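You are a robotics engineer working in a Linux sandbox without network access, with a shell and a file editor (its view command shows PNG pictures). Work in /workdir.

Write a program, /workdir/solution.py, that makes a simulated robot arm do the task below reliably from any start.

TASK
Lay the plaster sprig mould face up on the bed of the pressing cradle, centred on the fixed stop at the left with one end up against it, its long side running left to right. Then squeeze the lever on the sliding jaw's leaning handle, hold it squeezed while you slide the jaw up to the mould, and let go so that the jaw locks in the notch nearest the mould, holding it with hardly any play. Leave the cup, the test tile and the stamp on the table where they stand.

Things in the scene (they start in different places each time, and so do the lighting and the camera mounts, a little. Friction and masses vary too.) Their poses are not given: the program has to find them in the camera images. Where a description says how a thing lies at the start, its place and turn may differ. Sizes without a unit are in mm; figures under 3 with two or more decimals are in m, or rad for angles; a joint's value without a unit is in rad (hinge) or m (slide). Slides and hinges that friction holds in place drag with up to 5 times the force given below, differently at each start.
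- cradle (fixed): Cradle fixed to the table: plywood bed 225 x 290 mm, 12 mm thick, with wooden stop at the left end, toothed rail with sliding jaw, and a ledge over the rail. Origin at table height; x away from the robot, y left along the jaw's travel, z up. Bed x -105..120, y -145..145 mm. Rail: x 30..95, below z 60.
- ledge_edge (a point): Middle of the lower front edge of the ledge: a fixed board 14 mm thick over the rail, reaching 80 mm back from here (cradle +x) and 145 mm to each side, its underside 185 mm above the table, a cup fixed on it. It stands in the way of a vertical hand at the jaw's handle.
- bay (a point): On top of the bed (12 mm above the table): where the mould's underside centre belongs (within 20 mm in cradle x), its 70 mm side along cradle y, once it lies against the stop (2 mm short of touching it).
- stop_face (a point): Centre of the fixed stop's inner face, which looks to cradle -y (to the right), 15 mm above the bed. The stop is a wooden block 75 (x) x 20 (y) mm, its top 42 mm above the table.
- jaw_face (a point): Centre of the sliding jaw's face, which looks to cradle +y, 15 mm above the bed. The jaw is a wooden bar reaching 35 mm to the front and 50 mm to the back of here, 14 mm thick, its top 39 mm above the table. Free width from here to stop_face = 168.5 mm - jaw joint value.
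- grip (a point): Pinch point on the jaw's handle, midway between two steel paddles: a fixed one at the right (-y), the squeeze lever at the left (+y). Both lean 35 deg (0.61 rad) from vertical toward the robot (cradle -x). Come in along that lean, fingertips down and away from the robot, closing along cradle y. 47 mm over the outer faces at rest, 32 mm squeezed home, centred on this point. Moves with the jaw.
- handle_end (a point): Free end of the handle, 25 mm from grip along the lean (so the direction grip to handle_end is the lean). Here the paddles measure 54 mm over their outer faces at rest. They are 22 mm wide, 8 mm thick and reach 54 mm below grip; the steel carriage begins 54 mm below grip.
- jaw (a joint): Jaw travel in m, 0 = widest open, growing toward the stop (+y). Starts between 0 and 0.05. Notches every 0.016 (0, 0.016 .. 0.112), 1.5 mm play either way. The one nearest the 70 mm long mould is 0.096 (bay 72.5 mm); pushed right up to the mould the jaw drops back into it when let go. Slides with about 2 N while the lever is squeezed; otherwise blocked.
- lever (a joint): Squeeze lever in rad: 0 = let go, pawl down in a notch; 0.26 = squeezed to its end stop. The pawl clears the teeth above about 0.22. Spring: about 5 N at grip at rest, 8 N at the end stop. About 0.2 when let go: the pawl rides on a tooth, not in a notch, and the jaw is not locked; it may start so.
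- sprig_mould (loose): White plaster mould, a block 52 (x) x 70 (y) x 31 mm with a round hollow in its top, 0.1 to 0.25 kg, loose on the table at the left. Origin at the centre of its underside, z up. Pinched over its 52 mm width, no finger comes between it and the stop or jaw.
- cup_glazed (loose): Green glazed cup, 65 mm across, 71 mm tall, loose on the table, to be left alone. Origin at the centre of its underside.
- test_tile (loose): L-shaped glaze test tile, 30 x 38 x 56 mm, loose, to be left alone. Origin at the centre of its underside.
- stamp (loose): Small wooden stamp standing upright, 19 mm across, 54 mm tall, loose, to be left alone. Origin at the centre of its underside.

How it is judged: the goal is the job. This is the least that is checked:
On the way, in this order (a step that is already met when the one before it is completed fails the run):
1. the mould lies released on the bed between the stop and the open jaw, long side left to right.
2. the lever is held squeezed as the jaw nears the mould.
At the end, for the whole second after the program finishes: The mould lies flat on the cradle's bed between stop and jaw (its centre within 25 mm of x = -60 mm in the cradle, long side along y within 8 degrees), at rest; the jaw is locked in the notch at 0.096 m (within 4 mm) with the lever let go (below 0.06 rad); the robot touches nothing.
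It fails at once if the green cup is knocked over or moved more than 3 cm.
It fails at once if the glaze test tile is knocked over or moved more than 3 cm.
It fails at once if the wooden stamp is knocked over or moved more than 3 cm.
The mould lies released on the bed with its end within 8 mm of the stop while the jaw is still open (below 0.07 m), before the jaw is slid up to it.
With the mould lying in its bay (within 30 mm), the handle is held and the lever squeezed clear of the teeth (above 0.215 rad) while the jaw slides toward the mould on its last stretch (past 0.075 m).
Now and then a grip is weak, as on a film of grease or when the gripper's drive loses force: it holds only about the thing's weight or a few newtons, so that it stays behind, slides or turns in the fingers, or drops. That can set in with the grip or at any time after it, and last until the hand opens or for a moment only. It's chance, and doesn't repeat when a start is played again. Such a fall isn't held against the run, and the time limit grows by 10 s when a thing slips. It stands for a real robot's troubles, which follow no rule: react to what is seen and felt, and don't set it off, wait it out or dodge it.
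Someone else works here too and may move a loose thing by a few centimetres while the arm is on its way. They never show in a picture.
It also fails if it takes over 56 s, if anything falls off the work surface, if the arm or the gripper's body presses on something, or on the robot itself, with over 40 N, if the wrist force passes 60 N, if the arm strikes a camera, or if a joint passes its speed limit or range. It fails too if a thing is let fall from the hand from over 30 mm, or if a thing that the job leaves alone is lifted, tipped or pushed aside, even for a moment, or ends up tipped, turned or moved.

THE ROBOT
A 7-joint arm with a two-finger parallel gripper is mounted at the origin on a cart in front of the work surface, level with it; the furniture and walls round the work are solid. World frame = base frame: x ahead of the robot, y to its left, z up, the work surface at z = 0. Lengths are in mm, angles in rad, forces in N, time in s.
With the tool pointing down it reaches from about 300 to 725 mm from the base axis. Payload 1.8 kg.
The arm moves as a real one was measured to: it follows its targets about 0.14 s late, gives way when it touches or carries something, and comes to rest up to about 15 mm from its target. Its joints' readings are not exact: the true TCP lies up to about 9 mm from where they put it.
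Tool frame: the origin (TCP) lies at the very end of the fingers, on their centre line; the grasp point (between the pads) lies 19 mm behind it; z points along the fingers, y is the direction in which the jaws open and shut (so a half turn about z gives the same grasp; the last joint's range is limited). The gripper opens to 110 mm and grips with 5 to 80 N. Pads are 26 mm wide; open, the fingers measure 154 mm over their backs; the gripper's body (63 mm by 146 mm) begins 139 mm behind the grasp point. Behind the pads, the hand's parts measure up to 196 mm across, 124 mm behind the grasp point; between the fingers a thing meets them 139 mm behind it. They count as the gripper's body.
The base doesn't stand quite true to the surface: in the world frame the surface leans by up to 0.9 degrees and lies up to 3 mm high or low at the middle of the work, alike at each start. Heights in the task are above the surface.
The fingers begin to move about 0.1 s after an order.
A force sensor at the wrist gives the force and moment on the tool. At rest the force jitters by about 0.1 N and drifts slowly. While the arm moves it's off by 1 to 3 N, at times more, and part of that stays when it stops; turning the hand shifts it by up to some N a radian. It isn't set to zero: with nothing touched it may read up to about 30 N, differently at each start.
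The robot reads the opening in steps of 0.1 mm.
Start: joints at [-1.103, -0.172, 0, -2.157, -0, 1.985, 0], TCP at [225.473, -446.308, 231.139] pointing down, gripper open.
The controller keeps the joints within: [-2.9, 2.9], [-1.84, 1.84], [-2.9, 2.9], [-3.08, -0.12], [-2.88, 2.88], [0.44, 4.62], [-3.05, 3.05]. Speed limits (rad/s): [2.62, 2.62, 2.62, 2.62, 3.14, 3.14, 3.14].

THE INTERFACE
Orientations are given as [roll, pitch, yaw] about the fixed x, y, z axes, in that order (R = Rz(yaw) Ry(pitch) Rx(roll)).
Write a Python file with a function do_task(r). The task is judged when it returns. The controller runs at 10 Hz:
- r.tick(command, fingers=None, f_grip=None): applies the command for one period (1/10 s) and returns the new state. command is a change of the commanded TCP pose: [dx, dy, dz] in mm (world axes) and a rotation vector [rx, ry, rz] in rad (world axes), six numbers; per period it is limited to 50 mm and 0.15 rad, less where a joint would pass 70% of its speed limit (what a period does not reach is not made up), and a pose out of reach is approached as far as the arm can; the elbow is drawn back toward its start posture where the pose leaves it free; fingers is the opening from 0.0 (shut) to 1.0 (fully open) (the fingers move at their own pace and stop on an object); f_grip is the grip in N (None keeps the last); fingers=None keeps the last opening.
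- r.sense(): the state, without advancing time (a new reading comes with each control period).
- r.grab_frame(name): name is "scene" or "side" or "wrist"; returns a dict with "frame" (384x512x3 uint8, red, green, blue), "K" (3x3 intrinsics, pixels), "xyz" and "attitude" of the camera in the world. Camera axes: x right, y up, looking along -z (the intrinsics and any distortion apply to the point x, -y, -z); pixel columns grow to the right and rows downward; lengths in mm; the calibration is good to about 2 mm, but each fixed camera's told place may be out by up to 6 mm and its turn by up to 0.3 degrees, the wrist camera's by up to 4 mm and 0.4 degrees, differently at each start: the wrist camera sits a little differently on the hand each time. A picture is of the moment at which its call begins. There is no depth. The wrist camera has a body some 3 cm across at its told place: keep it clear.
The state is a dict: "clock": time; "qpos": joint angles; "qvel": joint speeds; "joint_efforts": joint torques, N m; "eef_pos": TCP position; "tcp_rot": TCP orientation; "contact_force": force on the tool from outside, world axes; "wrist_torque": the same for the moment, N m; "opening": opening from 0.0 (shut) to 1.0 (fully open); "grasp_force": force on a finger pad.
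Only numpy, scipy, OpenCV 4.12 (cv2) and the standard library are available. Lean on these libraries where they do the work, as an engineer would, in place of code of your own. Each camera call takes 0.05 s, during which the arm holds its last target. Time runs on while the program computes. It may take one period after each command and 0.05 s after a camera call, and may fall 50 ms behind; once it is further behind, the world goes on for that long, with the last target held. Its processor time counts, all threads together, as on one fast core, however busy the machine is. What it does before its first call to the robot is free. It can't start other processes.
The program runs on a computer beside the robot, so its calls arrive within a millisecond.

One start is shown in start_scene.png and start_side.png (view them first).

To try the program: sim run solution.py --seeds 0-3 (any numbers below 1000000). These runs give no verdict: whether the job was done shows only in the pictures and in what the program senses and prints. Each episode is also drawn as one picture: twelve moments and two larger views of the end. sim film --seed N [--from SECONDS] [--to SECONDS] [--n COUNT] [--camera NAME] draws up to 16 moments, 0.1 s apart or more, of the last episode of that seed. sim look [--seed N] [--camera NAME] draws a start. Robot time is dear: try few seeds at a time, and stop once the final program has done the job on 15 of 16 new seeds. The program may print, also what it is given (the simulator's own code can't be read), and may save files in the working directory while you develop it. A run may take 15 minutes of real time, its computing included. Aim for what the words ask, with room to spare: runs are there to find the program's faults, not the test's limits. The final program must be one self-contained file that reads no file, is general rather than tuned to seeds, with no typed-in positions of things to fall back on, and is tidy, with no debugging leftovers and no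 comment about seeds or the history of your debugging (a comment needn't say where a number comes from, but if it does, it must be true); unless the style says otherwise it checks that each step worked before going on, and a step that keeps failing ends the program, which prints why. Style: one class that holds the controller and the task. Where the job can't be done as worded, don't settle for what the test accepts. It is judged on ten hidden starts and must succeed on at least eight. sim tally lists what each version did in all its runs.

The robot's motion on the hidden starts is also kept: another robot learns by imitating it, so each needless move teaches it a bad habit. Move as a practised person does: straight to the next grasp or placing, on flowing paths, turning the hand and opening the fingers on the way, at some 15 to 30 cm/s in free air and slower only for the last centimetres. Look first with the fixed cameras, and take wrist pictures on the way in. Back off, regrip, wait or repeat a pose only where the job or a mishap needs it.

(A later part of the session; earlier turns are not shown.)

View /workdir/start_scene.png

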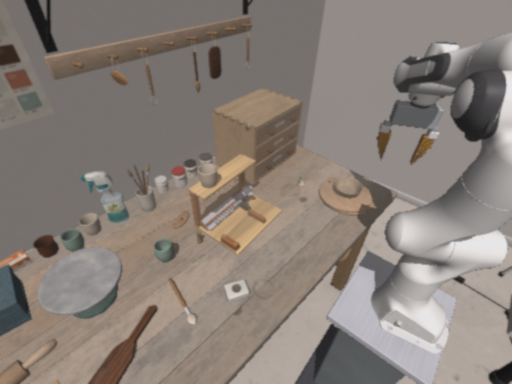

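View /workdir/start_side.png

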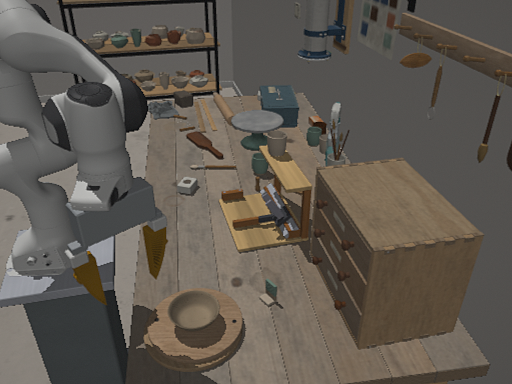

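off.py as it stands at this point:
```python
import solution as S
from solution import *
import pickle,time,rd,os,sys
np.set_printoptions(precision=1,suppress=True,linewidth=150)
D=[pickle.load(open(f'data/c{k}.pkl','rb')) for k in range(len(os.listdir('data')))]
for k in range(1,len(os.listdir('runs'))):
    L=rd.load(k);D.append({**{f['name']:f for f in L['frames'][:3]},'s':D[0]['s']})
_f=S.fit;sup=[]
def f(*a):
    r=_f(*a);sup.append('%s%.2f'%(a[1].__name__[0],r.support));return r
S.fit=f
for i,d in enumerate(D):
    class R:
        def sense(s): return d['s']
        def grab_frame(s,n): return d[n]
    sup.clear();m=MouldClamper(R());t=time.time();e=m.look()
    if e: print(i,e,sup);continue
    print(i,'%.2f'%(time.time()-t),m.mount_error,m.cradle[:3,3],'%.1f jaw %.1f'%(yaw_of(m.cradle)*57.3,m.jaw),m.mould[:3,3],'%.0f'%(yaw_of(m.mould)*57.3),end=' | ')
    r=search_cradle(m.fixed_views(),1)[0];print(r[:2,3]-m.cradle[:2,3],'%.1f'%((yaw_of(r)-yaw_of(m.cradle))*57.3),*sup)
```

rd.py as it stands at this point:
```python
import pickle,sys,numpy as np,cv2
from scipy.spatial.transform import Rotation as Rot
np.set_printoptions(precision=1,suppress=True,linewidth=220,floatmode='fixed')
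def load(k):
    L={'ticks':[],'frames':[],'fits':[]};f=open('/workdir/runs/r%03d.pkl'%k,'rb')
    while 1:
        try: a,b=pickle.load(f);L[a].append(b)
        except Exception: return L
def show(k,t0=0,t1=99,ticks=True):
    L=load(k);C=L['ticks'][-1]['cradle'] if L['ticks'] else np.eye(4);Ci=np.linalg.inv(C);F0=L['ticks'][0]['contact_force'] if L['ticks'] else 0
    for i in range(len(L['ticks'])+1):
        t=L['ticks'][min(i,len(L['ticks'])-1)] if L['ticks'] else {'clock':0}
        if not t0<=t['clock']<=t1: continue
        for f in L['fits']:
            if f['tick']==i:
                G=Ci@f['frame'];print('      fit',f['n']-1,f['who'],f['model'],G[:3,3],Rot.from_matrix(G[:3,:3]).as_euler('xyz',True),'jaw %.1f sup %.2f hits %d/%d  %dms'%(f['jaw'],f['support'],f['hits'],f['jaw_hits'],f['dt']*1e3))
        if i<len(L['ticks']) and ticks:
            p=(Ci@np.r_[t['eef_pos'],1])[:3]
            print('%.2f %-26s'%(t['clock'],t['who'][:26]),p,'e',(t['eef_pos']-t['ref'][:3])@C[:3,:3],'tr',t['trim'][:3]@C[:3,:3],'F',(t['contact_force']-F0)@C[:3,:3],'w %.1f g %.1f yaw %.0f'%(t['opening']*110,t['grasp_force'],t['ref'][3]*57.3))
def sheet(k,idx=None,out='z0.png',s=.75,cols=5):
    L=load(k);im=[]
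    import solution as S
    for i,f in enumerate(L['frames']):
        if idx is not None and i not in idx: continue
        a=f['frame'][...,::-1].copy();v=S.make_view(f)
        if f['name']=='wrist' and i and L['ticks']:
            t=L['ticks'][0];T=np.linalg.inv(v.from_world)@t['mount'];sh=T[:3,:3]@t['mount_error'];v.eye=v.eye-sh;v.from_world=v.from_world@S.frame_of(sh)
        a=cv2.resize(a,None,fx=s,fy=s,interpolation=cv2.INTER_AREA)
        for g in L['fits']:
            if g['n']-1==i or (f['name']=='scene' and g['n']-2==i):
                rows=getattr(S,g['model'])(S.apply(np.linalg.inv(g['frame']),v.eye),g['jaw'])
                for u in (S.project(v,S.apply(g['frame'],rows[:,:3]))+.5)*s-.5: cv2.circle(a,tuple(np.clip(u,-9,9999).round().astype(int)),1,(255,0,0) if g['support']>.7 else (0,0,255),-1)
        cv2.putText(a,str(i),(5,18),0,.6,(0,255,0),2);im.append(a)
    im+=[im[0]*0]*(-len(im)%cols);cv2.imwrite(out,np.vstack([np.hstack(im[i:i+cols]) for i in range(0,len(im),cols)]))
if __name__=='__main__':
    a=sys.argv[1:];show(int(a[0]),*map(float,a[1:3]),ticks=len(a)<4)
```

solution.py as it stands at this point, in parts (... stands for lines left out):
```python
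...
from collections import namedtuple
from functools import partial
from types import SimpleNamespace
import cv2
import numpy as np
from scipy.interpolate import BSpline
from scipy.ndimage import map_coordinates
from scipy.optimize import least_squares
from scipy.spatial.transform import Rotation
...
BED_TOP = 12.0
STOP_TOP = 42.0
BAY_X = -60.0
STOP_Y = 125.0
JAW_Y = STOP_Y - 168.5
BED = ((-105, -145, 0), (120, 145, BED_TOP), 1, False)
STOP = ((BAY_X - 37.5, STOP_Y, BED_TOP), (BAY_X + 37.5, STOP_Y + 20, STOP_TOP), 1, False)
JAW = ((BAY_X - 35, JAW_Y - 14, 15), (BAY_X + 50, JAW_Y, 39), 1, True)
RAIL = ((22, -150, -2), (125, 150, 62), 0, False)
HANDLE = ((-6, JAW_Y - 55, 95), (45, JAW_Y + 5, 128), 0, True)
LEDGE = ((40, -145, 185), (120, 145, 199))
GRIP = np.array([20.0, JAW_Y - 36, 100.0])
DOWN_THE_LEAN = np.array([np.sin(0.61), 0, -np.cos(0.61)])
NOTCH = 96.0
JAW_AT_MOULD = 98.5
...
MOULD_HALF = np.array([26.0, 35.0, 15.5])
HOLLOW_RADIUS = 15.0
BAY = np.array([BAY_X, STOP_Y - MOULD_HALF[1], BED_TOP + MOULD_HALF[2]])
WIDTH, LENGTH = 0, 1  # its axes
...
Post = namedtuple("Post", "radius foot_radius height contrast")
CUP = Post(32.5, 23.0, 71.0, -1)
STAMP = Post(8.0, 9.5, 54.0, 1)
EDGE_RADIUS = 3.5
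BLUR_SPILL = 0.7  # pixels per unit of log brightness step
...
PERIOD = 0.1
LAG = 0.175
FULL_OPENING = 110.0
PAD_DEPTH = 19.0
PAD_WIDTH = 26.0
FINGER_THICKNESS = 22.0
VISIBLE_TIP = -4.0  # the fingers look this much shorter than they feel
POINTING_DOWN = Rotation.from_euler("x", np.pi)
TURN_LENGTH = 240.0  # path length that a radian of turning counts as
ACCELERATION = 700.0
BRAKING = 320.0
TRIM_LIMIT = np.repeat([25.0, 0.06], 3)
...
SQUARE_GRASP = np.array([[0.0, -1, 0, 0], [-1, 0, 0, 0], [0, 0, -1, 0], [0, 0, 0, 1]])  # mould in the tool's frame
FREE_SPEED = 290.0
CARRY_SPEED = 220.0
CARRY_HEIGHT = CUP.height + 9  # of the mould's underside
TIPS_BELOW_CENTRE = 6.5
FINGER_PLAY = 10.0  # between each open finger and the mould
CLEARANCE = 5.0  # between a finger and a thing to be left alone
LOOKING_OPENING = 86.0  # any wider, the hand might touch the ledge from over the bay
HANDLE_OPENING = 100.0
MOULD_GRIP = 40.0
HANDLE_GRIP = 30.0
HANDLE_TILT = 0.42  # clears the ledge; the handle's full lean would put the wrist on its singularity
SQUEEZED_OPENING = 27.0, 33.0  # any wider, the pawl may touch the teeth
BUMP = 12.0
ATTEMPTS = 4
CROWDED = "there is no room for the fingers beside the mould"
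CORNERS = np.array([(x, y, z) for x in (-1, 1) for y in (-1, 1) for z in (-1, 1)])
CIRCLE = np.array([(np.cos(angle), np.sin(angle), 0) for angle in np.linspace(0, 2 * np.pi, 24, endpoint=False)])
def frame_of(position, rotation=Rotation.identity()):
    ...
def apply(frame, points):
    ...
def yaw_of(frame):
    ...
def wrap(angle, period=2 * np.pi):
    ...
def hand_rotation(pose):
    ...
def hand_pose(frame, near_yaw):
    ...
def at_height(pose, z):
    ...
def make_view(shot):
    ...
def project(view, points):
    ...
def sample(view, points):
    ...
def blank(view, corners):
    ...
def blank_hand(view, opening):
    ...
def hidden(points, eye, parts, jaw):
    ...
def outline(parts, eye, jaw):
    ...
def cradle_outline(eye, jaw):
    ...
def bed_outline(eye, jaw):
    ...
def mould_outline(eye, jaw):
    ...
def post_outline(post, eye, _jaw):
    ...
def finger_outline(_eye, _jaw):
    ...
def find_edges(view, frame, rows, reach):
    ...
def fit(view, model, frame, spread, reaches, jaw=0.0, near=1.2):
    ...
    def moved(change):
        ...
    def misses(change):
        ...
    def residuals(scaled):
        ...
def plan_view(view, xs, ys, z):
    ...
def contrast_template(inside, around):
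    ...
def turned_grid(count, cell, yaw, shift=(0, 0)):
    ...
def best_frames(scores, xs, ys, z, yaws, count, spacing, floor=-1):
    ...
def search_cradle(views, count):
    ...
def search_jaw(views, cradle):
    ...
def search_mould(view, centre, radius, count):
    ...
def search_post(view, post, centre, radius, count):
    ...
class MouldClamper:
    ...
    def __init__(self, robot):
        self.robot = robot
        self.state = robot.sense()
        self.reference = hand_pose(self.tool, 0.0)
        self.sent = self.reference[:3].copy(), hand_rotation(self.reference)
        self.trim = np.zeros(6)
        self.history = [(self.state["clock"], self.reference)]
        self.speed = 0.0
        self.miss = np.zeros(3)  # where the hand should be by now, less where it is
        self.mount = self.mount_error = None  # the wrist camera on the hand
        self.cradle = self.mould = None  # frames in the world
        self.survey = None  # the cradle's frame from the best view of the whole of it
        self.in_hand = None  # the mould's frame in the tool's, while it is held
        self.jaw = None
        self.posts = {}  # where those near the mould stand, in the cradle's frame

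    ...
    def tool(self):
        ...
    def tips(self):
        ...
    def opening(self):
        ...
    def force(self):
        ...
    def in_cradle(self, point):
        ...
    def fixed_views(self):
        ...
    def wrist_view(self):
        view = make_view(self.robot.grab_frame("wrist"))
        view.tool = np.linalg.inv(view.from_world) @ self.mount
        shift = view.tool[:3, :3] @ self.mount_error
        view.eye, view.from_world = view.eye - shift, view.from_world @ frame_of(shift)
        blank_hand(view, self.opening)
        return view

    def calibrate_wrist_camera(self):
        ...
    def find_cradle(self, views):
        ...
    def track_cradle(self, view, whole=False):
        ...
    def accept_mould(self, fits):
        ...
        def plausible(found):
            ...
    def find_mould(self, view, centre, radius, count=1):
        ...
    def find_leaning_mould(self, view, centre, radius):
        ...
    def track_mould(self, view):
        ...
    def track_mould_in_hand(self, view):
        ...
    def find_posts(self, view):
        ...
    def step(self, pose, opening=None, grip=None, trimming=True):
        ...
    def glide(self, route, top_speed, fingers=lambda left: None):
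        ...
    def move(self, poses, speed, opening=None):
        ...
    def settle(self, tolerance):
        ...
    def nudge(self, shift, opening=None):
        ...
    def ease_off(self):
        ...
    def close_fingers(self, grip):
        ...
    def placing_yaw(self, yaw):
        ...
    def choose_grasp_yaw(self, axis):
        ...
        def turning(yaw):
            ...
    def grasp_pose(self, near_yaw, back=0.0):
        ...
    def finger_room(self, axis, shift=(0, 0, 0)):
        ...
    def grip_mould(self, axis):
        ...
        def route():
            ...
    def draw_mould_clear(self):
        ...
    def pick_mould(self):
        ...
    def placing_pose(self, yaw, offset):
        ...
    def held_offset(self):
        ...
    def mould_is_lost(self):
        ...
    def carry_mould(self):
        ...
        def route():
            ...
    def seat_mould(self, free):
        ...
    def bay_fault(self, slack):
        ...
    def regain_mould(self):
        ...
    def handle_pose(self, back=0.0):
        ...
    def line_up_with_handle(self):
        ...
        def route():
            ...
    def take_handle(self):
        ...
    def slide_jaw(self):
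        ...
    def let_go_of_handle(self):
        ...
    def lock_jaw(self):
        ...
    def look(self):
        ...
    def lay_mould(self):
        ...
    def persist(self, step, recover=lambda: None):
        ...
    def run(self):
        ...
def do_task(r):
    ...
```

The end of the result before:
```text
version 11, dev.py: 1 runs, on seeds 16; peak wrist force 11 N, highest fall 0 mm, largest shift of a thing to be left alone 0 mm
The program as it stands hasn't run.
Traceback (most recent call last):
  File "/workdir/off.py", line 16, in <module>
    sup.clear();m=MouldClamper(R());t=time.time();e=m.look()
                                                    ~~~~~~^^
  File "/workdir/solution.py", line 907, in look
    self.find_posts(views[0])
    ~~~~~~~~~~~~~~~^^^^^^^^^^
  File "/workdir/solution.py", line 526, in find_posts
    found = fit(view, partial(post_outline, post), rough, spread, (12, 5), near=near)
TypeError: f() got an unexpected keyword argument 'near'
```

```bash
cd /workdir && sed -i 's/def f(\*a):/def f(*a,**k):/; s/r=_f(\*a);sup.append(.%s%.2f.%(a\[1\].__name__\[0\],r.support))/r=_f(*a,**k)/' off.py && python3 off.py | cut -c1-100; sim run solution.py --seeds 100-103
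```

```text
0 0.48 [-2.7  2.1  1.4] [536.4 -27.8  -0.8] -8.9 jaw 34.7 [398.8 374.1  14.4] 41 | [-1.4  2.8] -0.1
1 0.50 [-2.1 -1.5  1.7] [575.9 -10.8  -1.3] 7.3 jaw 14.0 [517.9 249.3  13.6] 133 | [-5.9 10.8] -1.3
2 0.48 [-3.5  3.0  2.8] [487.6 -34.7  -0.3] -8.2 jaw 5.5 [385.5 352.1  14.9] 32 | [-2.6 -0.3] -0.8
3 0.46 [-0.1  3.7  0.2] [608.5  46.0   0.1] -4.6 jaw 0.2 [422.8 284.2  15.3] 46 | [-8.5 -1.0] 4.6
4 0.49 [-2.0  2.1  1.8] [642.4   2.1  -1.1] 5.8 jaw 27.6 [592.3 244.1  13.9] 157 | [-7.4  7.9] 0.2
5 0.48 [ 1.7  0.8 -0.9] [559.4  -8.1  -0.5] -2.5 jaw 14.0 [458.9 246.7  14.1] 137 | [-4.4 13.1] 2.5
6 0.45 [-0.5 -2.5 -0.2] [548.8 -82.8  -1.0] -8.5 jaw 32.2 [515.7 235.0  14.0] 38 | [-3.8  2.8] -0.5
7 0.51 [-2.7  0.9  0.0] [628.2  15.7  -0.8] -3.2 jaw 29.4 [574.6 315.5  13.9] 24 | [-8.2 14.3] 3.2
8 0.52 [-2.8  1.9 -0.6] [583.8  -0.5  -0.0] -7.3 jaw 46.4 [462.6 324.1  15.1] 156 | [-3.8  0.5] 1.3
9 0.52 [-1.2 -0.6  2.6] [517.6  62.5  -1.1] -7.7 jaw 14.0 [416.0 383.5  13.7] 42 | [-2.6  2.5] -1.3
10 0.50 [0.8 1.8 0.9] [591.3  15.9  -0.2] -7.7 jaw 33.2 [508.8 260.2  14.3] -1 | [ -6.3 -10.9] 1.7
11 0.52 [-0.6  1.4  0.7] [482.6 -40.4  -0.5] -0.1 jaw 16.4 [406.9 435.5  13.7] 173 | [-2.6  0.4] 0.1
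12 0.51 [-1.6  2.0  3.7] [490.8 -14.3  -0.1] 2.0 jaw 18.5 [406.4 382.1  15.0] 30 | [-5.8  4.3] -2.0
13 0.51 [-1.7  2.0 -1.6] [603.7  18.4  -0.7] -6.9 jaw 30.8 [565.6 318.9  14.7] 10 | [-3.7  6.6] 0.9
14 0.48 [-0.4  1.3  0.9] [491.9  -0.1  -0.9] 0.8 jaw -2.1 [372.0 332.1  13.2] 160 | [-6.9 10.1] -0.8
15 0.50 [-3.3  2.1  2.2] [544.8  -7.2  -1.1] -7.2 jaw 30.4 [450.6 328.7  14.6] 1 | [-4.8  7.2] -1.8
16 0.51 [-2.1 -1.5  1.6] [575.9 -10.6  -1.3] 7.3 jaw 13.8 [518.1 249.1  13.5] 133 | [-5.9 10.6] -1.3
17 0.50 [-2.1 -1.5  1.6] [575.9 -10.6  -1.3] 7.3 jaw 13.8 [518.1 249.1  13.5] 133 | [-5.9 10.6] -1.3
18 0.45 [ 0.6  0.7 -0.3] [558.6  27.8  -0.4] -5.9 jaw 14.7 [389.9 202.7  14.1] 8 | [-3.6  2.2] -0.1
19 0.49 [-3.4  3.0  2.8] [487.6 -34.7  -0.3] -8.2 jaw 5.4 [385.7 352.0  14.9] 32 | [-2.6 -0.3] -0.8
20 0.45 [-0.5 -2.5 -0.1] [548.7 -82.7  -0.9] -8.4 jaw 32.0 [515.7 235.0  13.9] 38 | [-3.7  2.7] -0.6
21 0.50 [-2.7  0.9  0.0] [628.2  15.6  -0.7] -3.2 jaw 29.5 [574.7 315.4  13.9] 24 | [-3.2 14.4] 3.2
22 0.46 [-0.5 -2.5 -0.1] [548.7 -82.7  -0.9] -8.4 jaw 32.0 [515.7 235.0  13.9] 38 | [-3.7  2.7] -0.6
23 0.50 [-2.7  0.9  0.0] [628.2  15.6  -0.7] -3.2 jaw 29.5 [574.7 315.4  13.9] 24 | [-3.2 14.4] 3.2
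seed 100: ran (17.1 s)
  peaks (forces smoothed over 0.04 s; joint_speed as a share of its limit): {'wrist_N': 13.37, 'joint_speed': 0.3}
  printed:
    The mould is clamped.
seed 101: ran (15.21 s, 0.06 s of it while the program computed)
  peaks (forces smoothed over 0.04 s; joint_speed as a share of its limit): {'wrist_N': 9.94, 'joint_speed': 0.4}
  printed:
    The mould is clamped.
seed 102: ran (22.1 s, 0.05 s of it while the program computed)
  peaks (forces smoothed over 0.04 s; joint_speed as a share of its limit): {'wrist_N': 20.33, 'joint_speed': 0.35}; upsets: ['sprig_mould was moved 26 mm at 2.8 s']
  printed:
    Trying again: the mould lies 3, -8, 14 mm and 1 degrees off its bay.
    Trying again: the mould lies -1, -9, 17 mm and 0 degrees off its bay.
    Trying again: the mould lies -1, -9, 18 mm and 0 degrees off its bay.
    Giving up: the mould lies 0, -9, 18 mm and 0 degrees off its bay.
seed 103: ran (14.75 s)
  peaks (forces smoothed over 0.04 s; joint_speed as a share of its limit): {'wrist_N': 16.84, 'joint_speed': 0.41}; upsets: ['sprig_mould was moved 18 mm at 2.5 s']
  printed:
    The mould is clamped.
seed 100 drawn, picture: /workdir/pics/film_32_100.png
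seed 101 drawn, picture: /workdir/pics/film_32_101.png
seed 102 drawn, picture: /workdir/pics/film_32_102.png
seed 103 drawn, picture: /workdir/pics/film_32_103.png
4 run
```

View /workdir/pics/film_32_102.png

```bash
cd /workdir && sim film --seed 102 --from 5 --to 11 --n 16 --camera wrist
```

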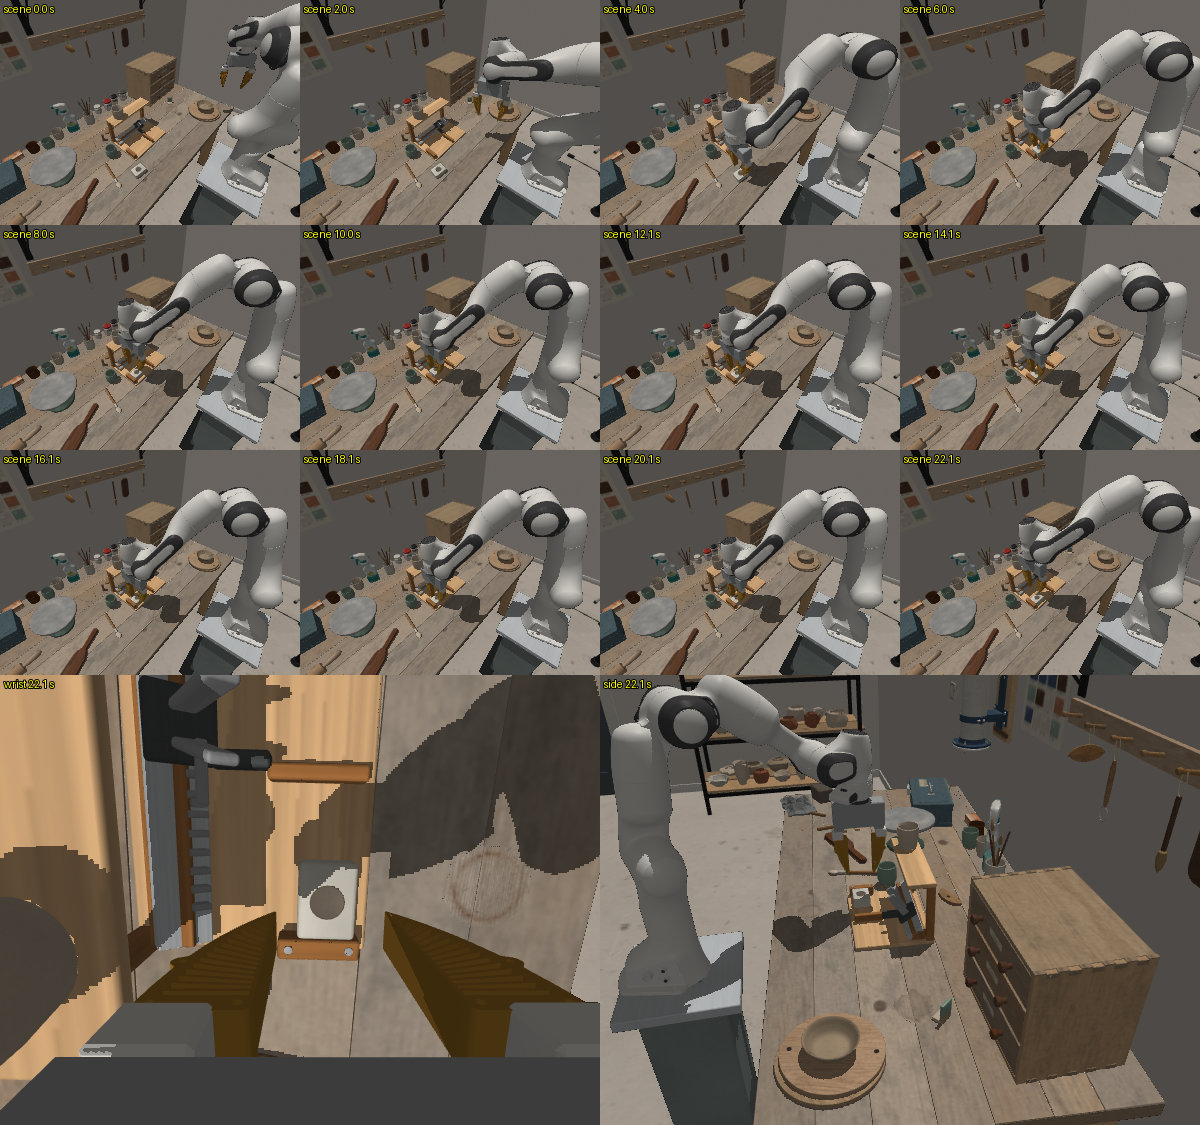

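```text
picture: /workdir/pics/part_4_102.png
```

View /workdir/pics/part_4_102.png

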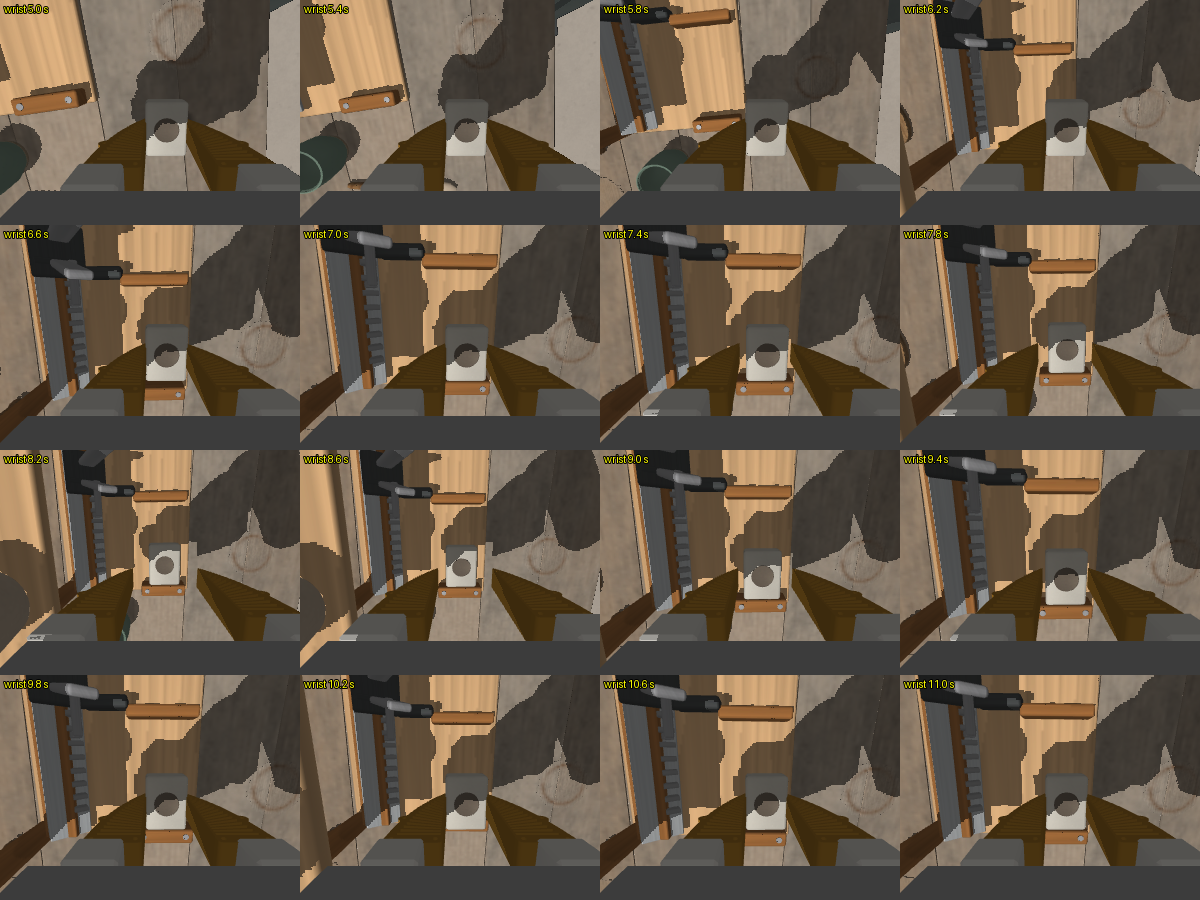

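```bash
cd /workdir && sed -i "s/            if g\['n'\]-1==i or/            if g['model']=='post': continue\n            if g['n']-1==i or/" rd.py; sed -i 's/; *C=L\[.ticks.\]\[-1\]\[.cradle.\]/;C=L["ticks"][0]["cradle"]/' rd.py; (cat solution.py devtail.py; echo ATTEMPTS=1) > dev.py; sim run dev.py --seeds 102; python3 rd.py 11 0 9 x; python3 -c "
import rd
rd.sheet(11,range(0,15),s=.75,cols=4)
L=rd.load(11);print(L['ticks'][0]['mount_error'])"
```

View /workdir/z0.png

```text
seed 102: ran (8.96 s, 0.06 s of it while the program computed)
  peaks (forces smoothed over 0.04 s; joint_speed as a share of its limit): {'wrist_N': 10.34, 'joint_speed': 0.35}; upsets: ['sprig_mould was moved 26 mm at 2.9 s']
  printed:
    /workdir/runs/r011.pkl
    Giving up: the mould lies -0, -9, 15 mm and 0 degrees off its bay.
seed 102 drawn, picture: /workdir/pics/film_33_102.png
1 run
      fit 0 calibrate_wrist_camera finger_outline [-306.5 -584.1  227.2] [180.0   0.1 -59.5] jaw 0.0 sup 1.00 hits 56/0  35ms
      fit 2 find_cradle cradle_outline [-0.6 11.6  0.5] [0.1 0.1 0.2] jaw 30.3 sup 0.87 hits 211/0  76ms
      fit 2 find_cradle cradle_outline [  0.6 -11.6  -0.5] [-0.1 -0.1 -0.2] jaw 60.5 sup 0.77 hits 179/0  83ms
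      fit 2 find_mould mould_outline [-166.4  192.1   15.4] [ -0.1  -0.1 171.1] jaw 0.0 sup 1.00 hits 88/0  31ms
      fit 2 find_mould mould_outline [ 73.7 102.4  15.1] [ -0.1  -0.1 176.5] jaw 0.0 sup 0.56 hits 49/0  32ms
      fit 2 find_mould mould_outline [ 56.6 203.6  15.3] [ 0.1  0.0 52.5] jaw 0.0 sup 0.43 hits 38/0  36ms
      fit 2 find_posts post [-45.2 299.1  -0.1] [0.1 0.1 3.7] jaw 0.0 sup 0.54 hits 13/0  19ms
      fit 2 find_posts post [-80.9 306.7  -0.1] [0.1 0.1 3.7] jaw 0.0 sup 0.75 hits 18/0  19ms
      fit 3 track_cradle bed_outline [ 12.2  11.8 -11.3] [ 0.0 -0.0  0.1] jaw 37.6 sup 0.94 hits 59/0  55ms
      fit 4 track_cradle bed_outline [ 12.0   9.4 -14.7] [ 0.0 -0.0  0.3] jaw 38.3 sup 0.98 hits 80/0  47ms
      fit 5 track_mould mould_outline [-173.7  202.9   16.1] [ -0.0  -0.1 171.4] jaw 0.0 sup 0.25 hits 22/0  24ms
      fit 5 find_mould mould_outline [-184.0  204.0   17.3] [ -0.1  -0.1 171.8] jaw 0.0 sup 1.00 hits 88/0  27ms
      fit 6 track_mould mould_outline [-184.2  203.7   17.9] [ -0.1  -0.1 171.6] jaw 0.0 sup 1.00 hits 88/0  16ms
      fit 7 track_mould mould_outline [-184.4  203.8   17.5] [ -0.1  -0.1 171.8] jaw 0.0 sup 1.00 hits 88/0  16ms
      fit 7 find_posts post [-84.5 294.1 -14.8] [0.1 0.1 3.7] jaw 0.0 sup 0.38 hits 9/0  20ms
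      fit 8 track_mould mould_outline [-184.2  203.4   17.6] [ -0.1  -0.1 172.1] jaw 0.0 sup 1.00 hits 88/0  12ms
      fit 9 track_mould mould_outline [-183.7  203.0   18.1] [ -0.1  -0.1 172.0] jaw 0.0 sup 1.00 hits 88/0  12ms
      fit 10 track_mould_in_hand mould_outline [-184.7  204.5   23.1] [ 0.7  0.4 -8.7] jaw 0.0 sup 1.00 hits 65/0  32ms
      fit 11 track_mould_in_hand mould_outline [-165.9  188.5   70.9] [ 0.5 -0.4 -7.3] jaw 0.0 sup 1.00 hits 65/0  19ms
      fit 12 track_mould_in_hand mould_outline [-118.7  139.7   84.1] [ 0.2 -1.4 -4.6] jaw 0.0 sup 1.00 hits 65/0  36ms
      fit 12 track_cradle bed_outline [  8.0   9.4 -10.2] [0.1 0.0 0.5] jaw 32.6 sup 0.76 hits 74/0  67ms
      fit 12 track_cradle bed_outline [ 7.9 17.1 -5.0] [0.1 0.1 0.4] jaw 26.0 sup 0.86 hits 79/0  72ms
      fit 13 track_mould_in_hand mould_outline [-76.3 103.7  91.9] [ 0.4 -1.3 -1.7] jaw 0.0 sup 1.00 hits 65/0  32ms
      fit 13 track_cradle bed_outline [  5.0  15.8 -13.3] [0.1 0.0 0.5] jaw 26.7 sup 0.90 hits 57/0  56ms
      fit 14 track_mould_in_hand mould_outline [-58.7  89.6  59.2] [ 1.4 -0.0 -0.5] jaw 0.0 sup 1.00 hits 65/0  19ms
      fit 14 track_cradle bed_outline [  3.0  14.3 -13.8] [ 0.1 -0.0  0.4] jaw 28.2 sup 0.75 hits 58/0  35ms
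      fit 14 track_cradle bed_outline [ 4.3 22.1 -8.0] [0.1 0.0 0.2] jaw 21.2 sup 0.90 hits 71/0  36ms
      fit 15 track_mould mould_outline [-57.1 104.0  32.1] [0.4 0.5 0.6] jaw 0.0 sup 0.98 hits 86/0  19ms
      fit 15 track_cradle bed_outline [  2.1  15.4 -15.5] [ 0.0 -0.0  0.4] jaw 25.3 sup 0.47 hits 47/0  43ms
      fit 15 track_cradle bed_outline [  3.4  22.8 -10.3] [0.1 0.0 0.1] jaw 19.3 sup 0.80 hits 79/0  48ms
[1.3 1.0 5.2]
```

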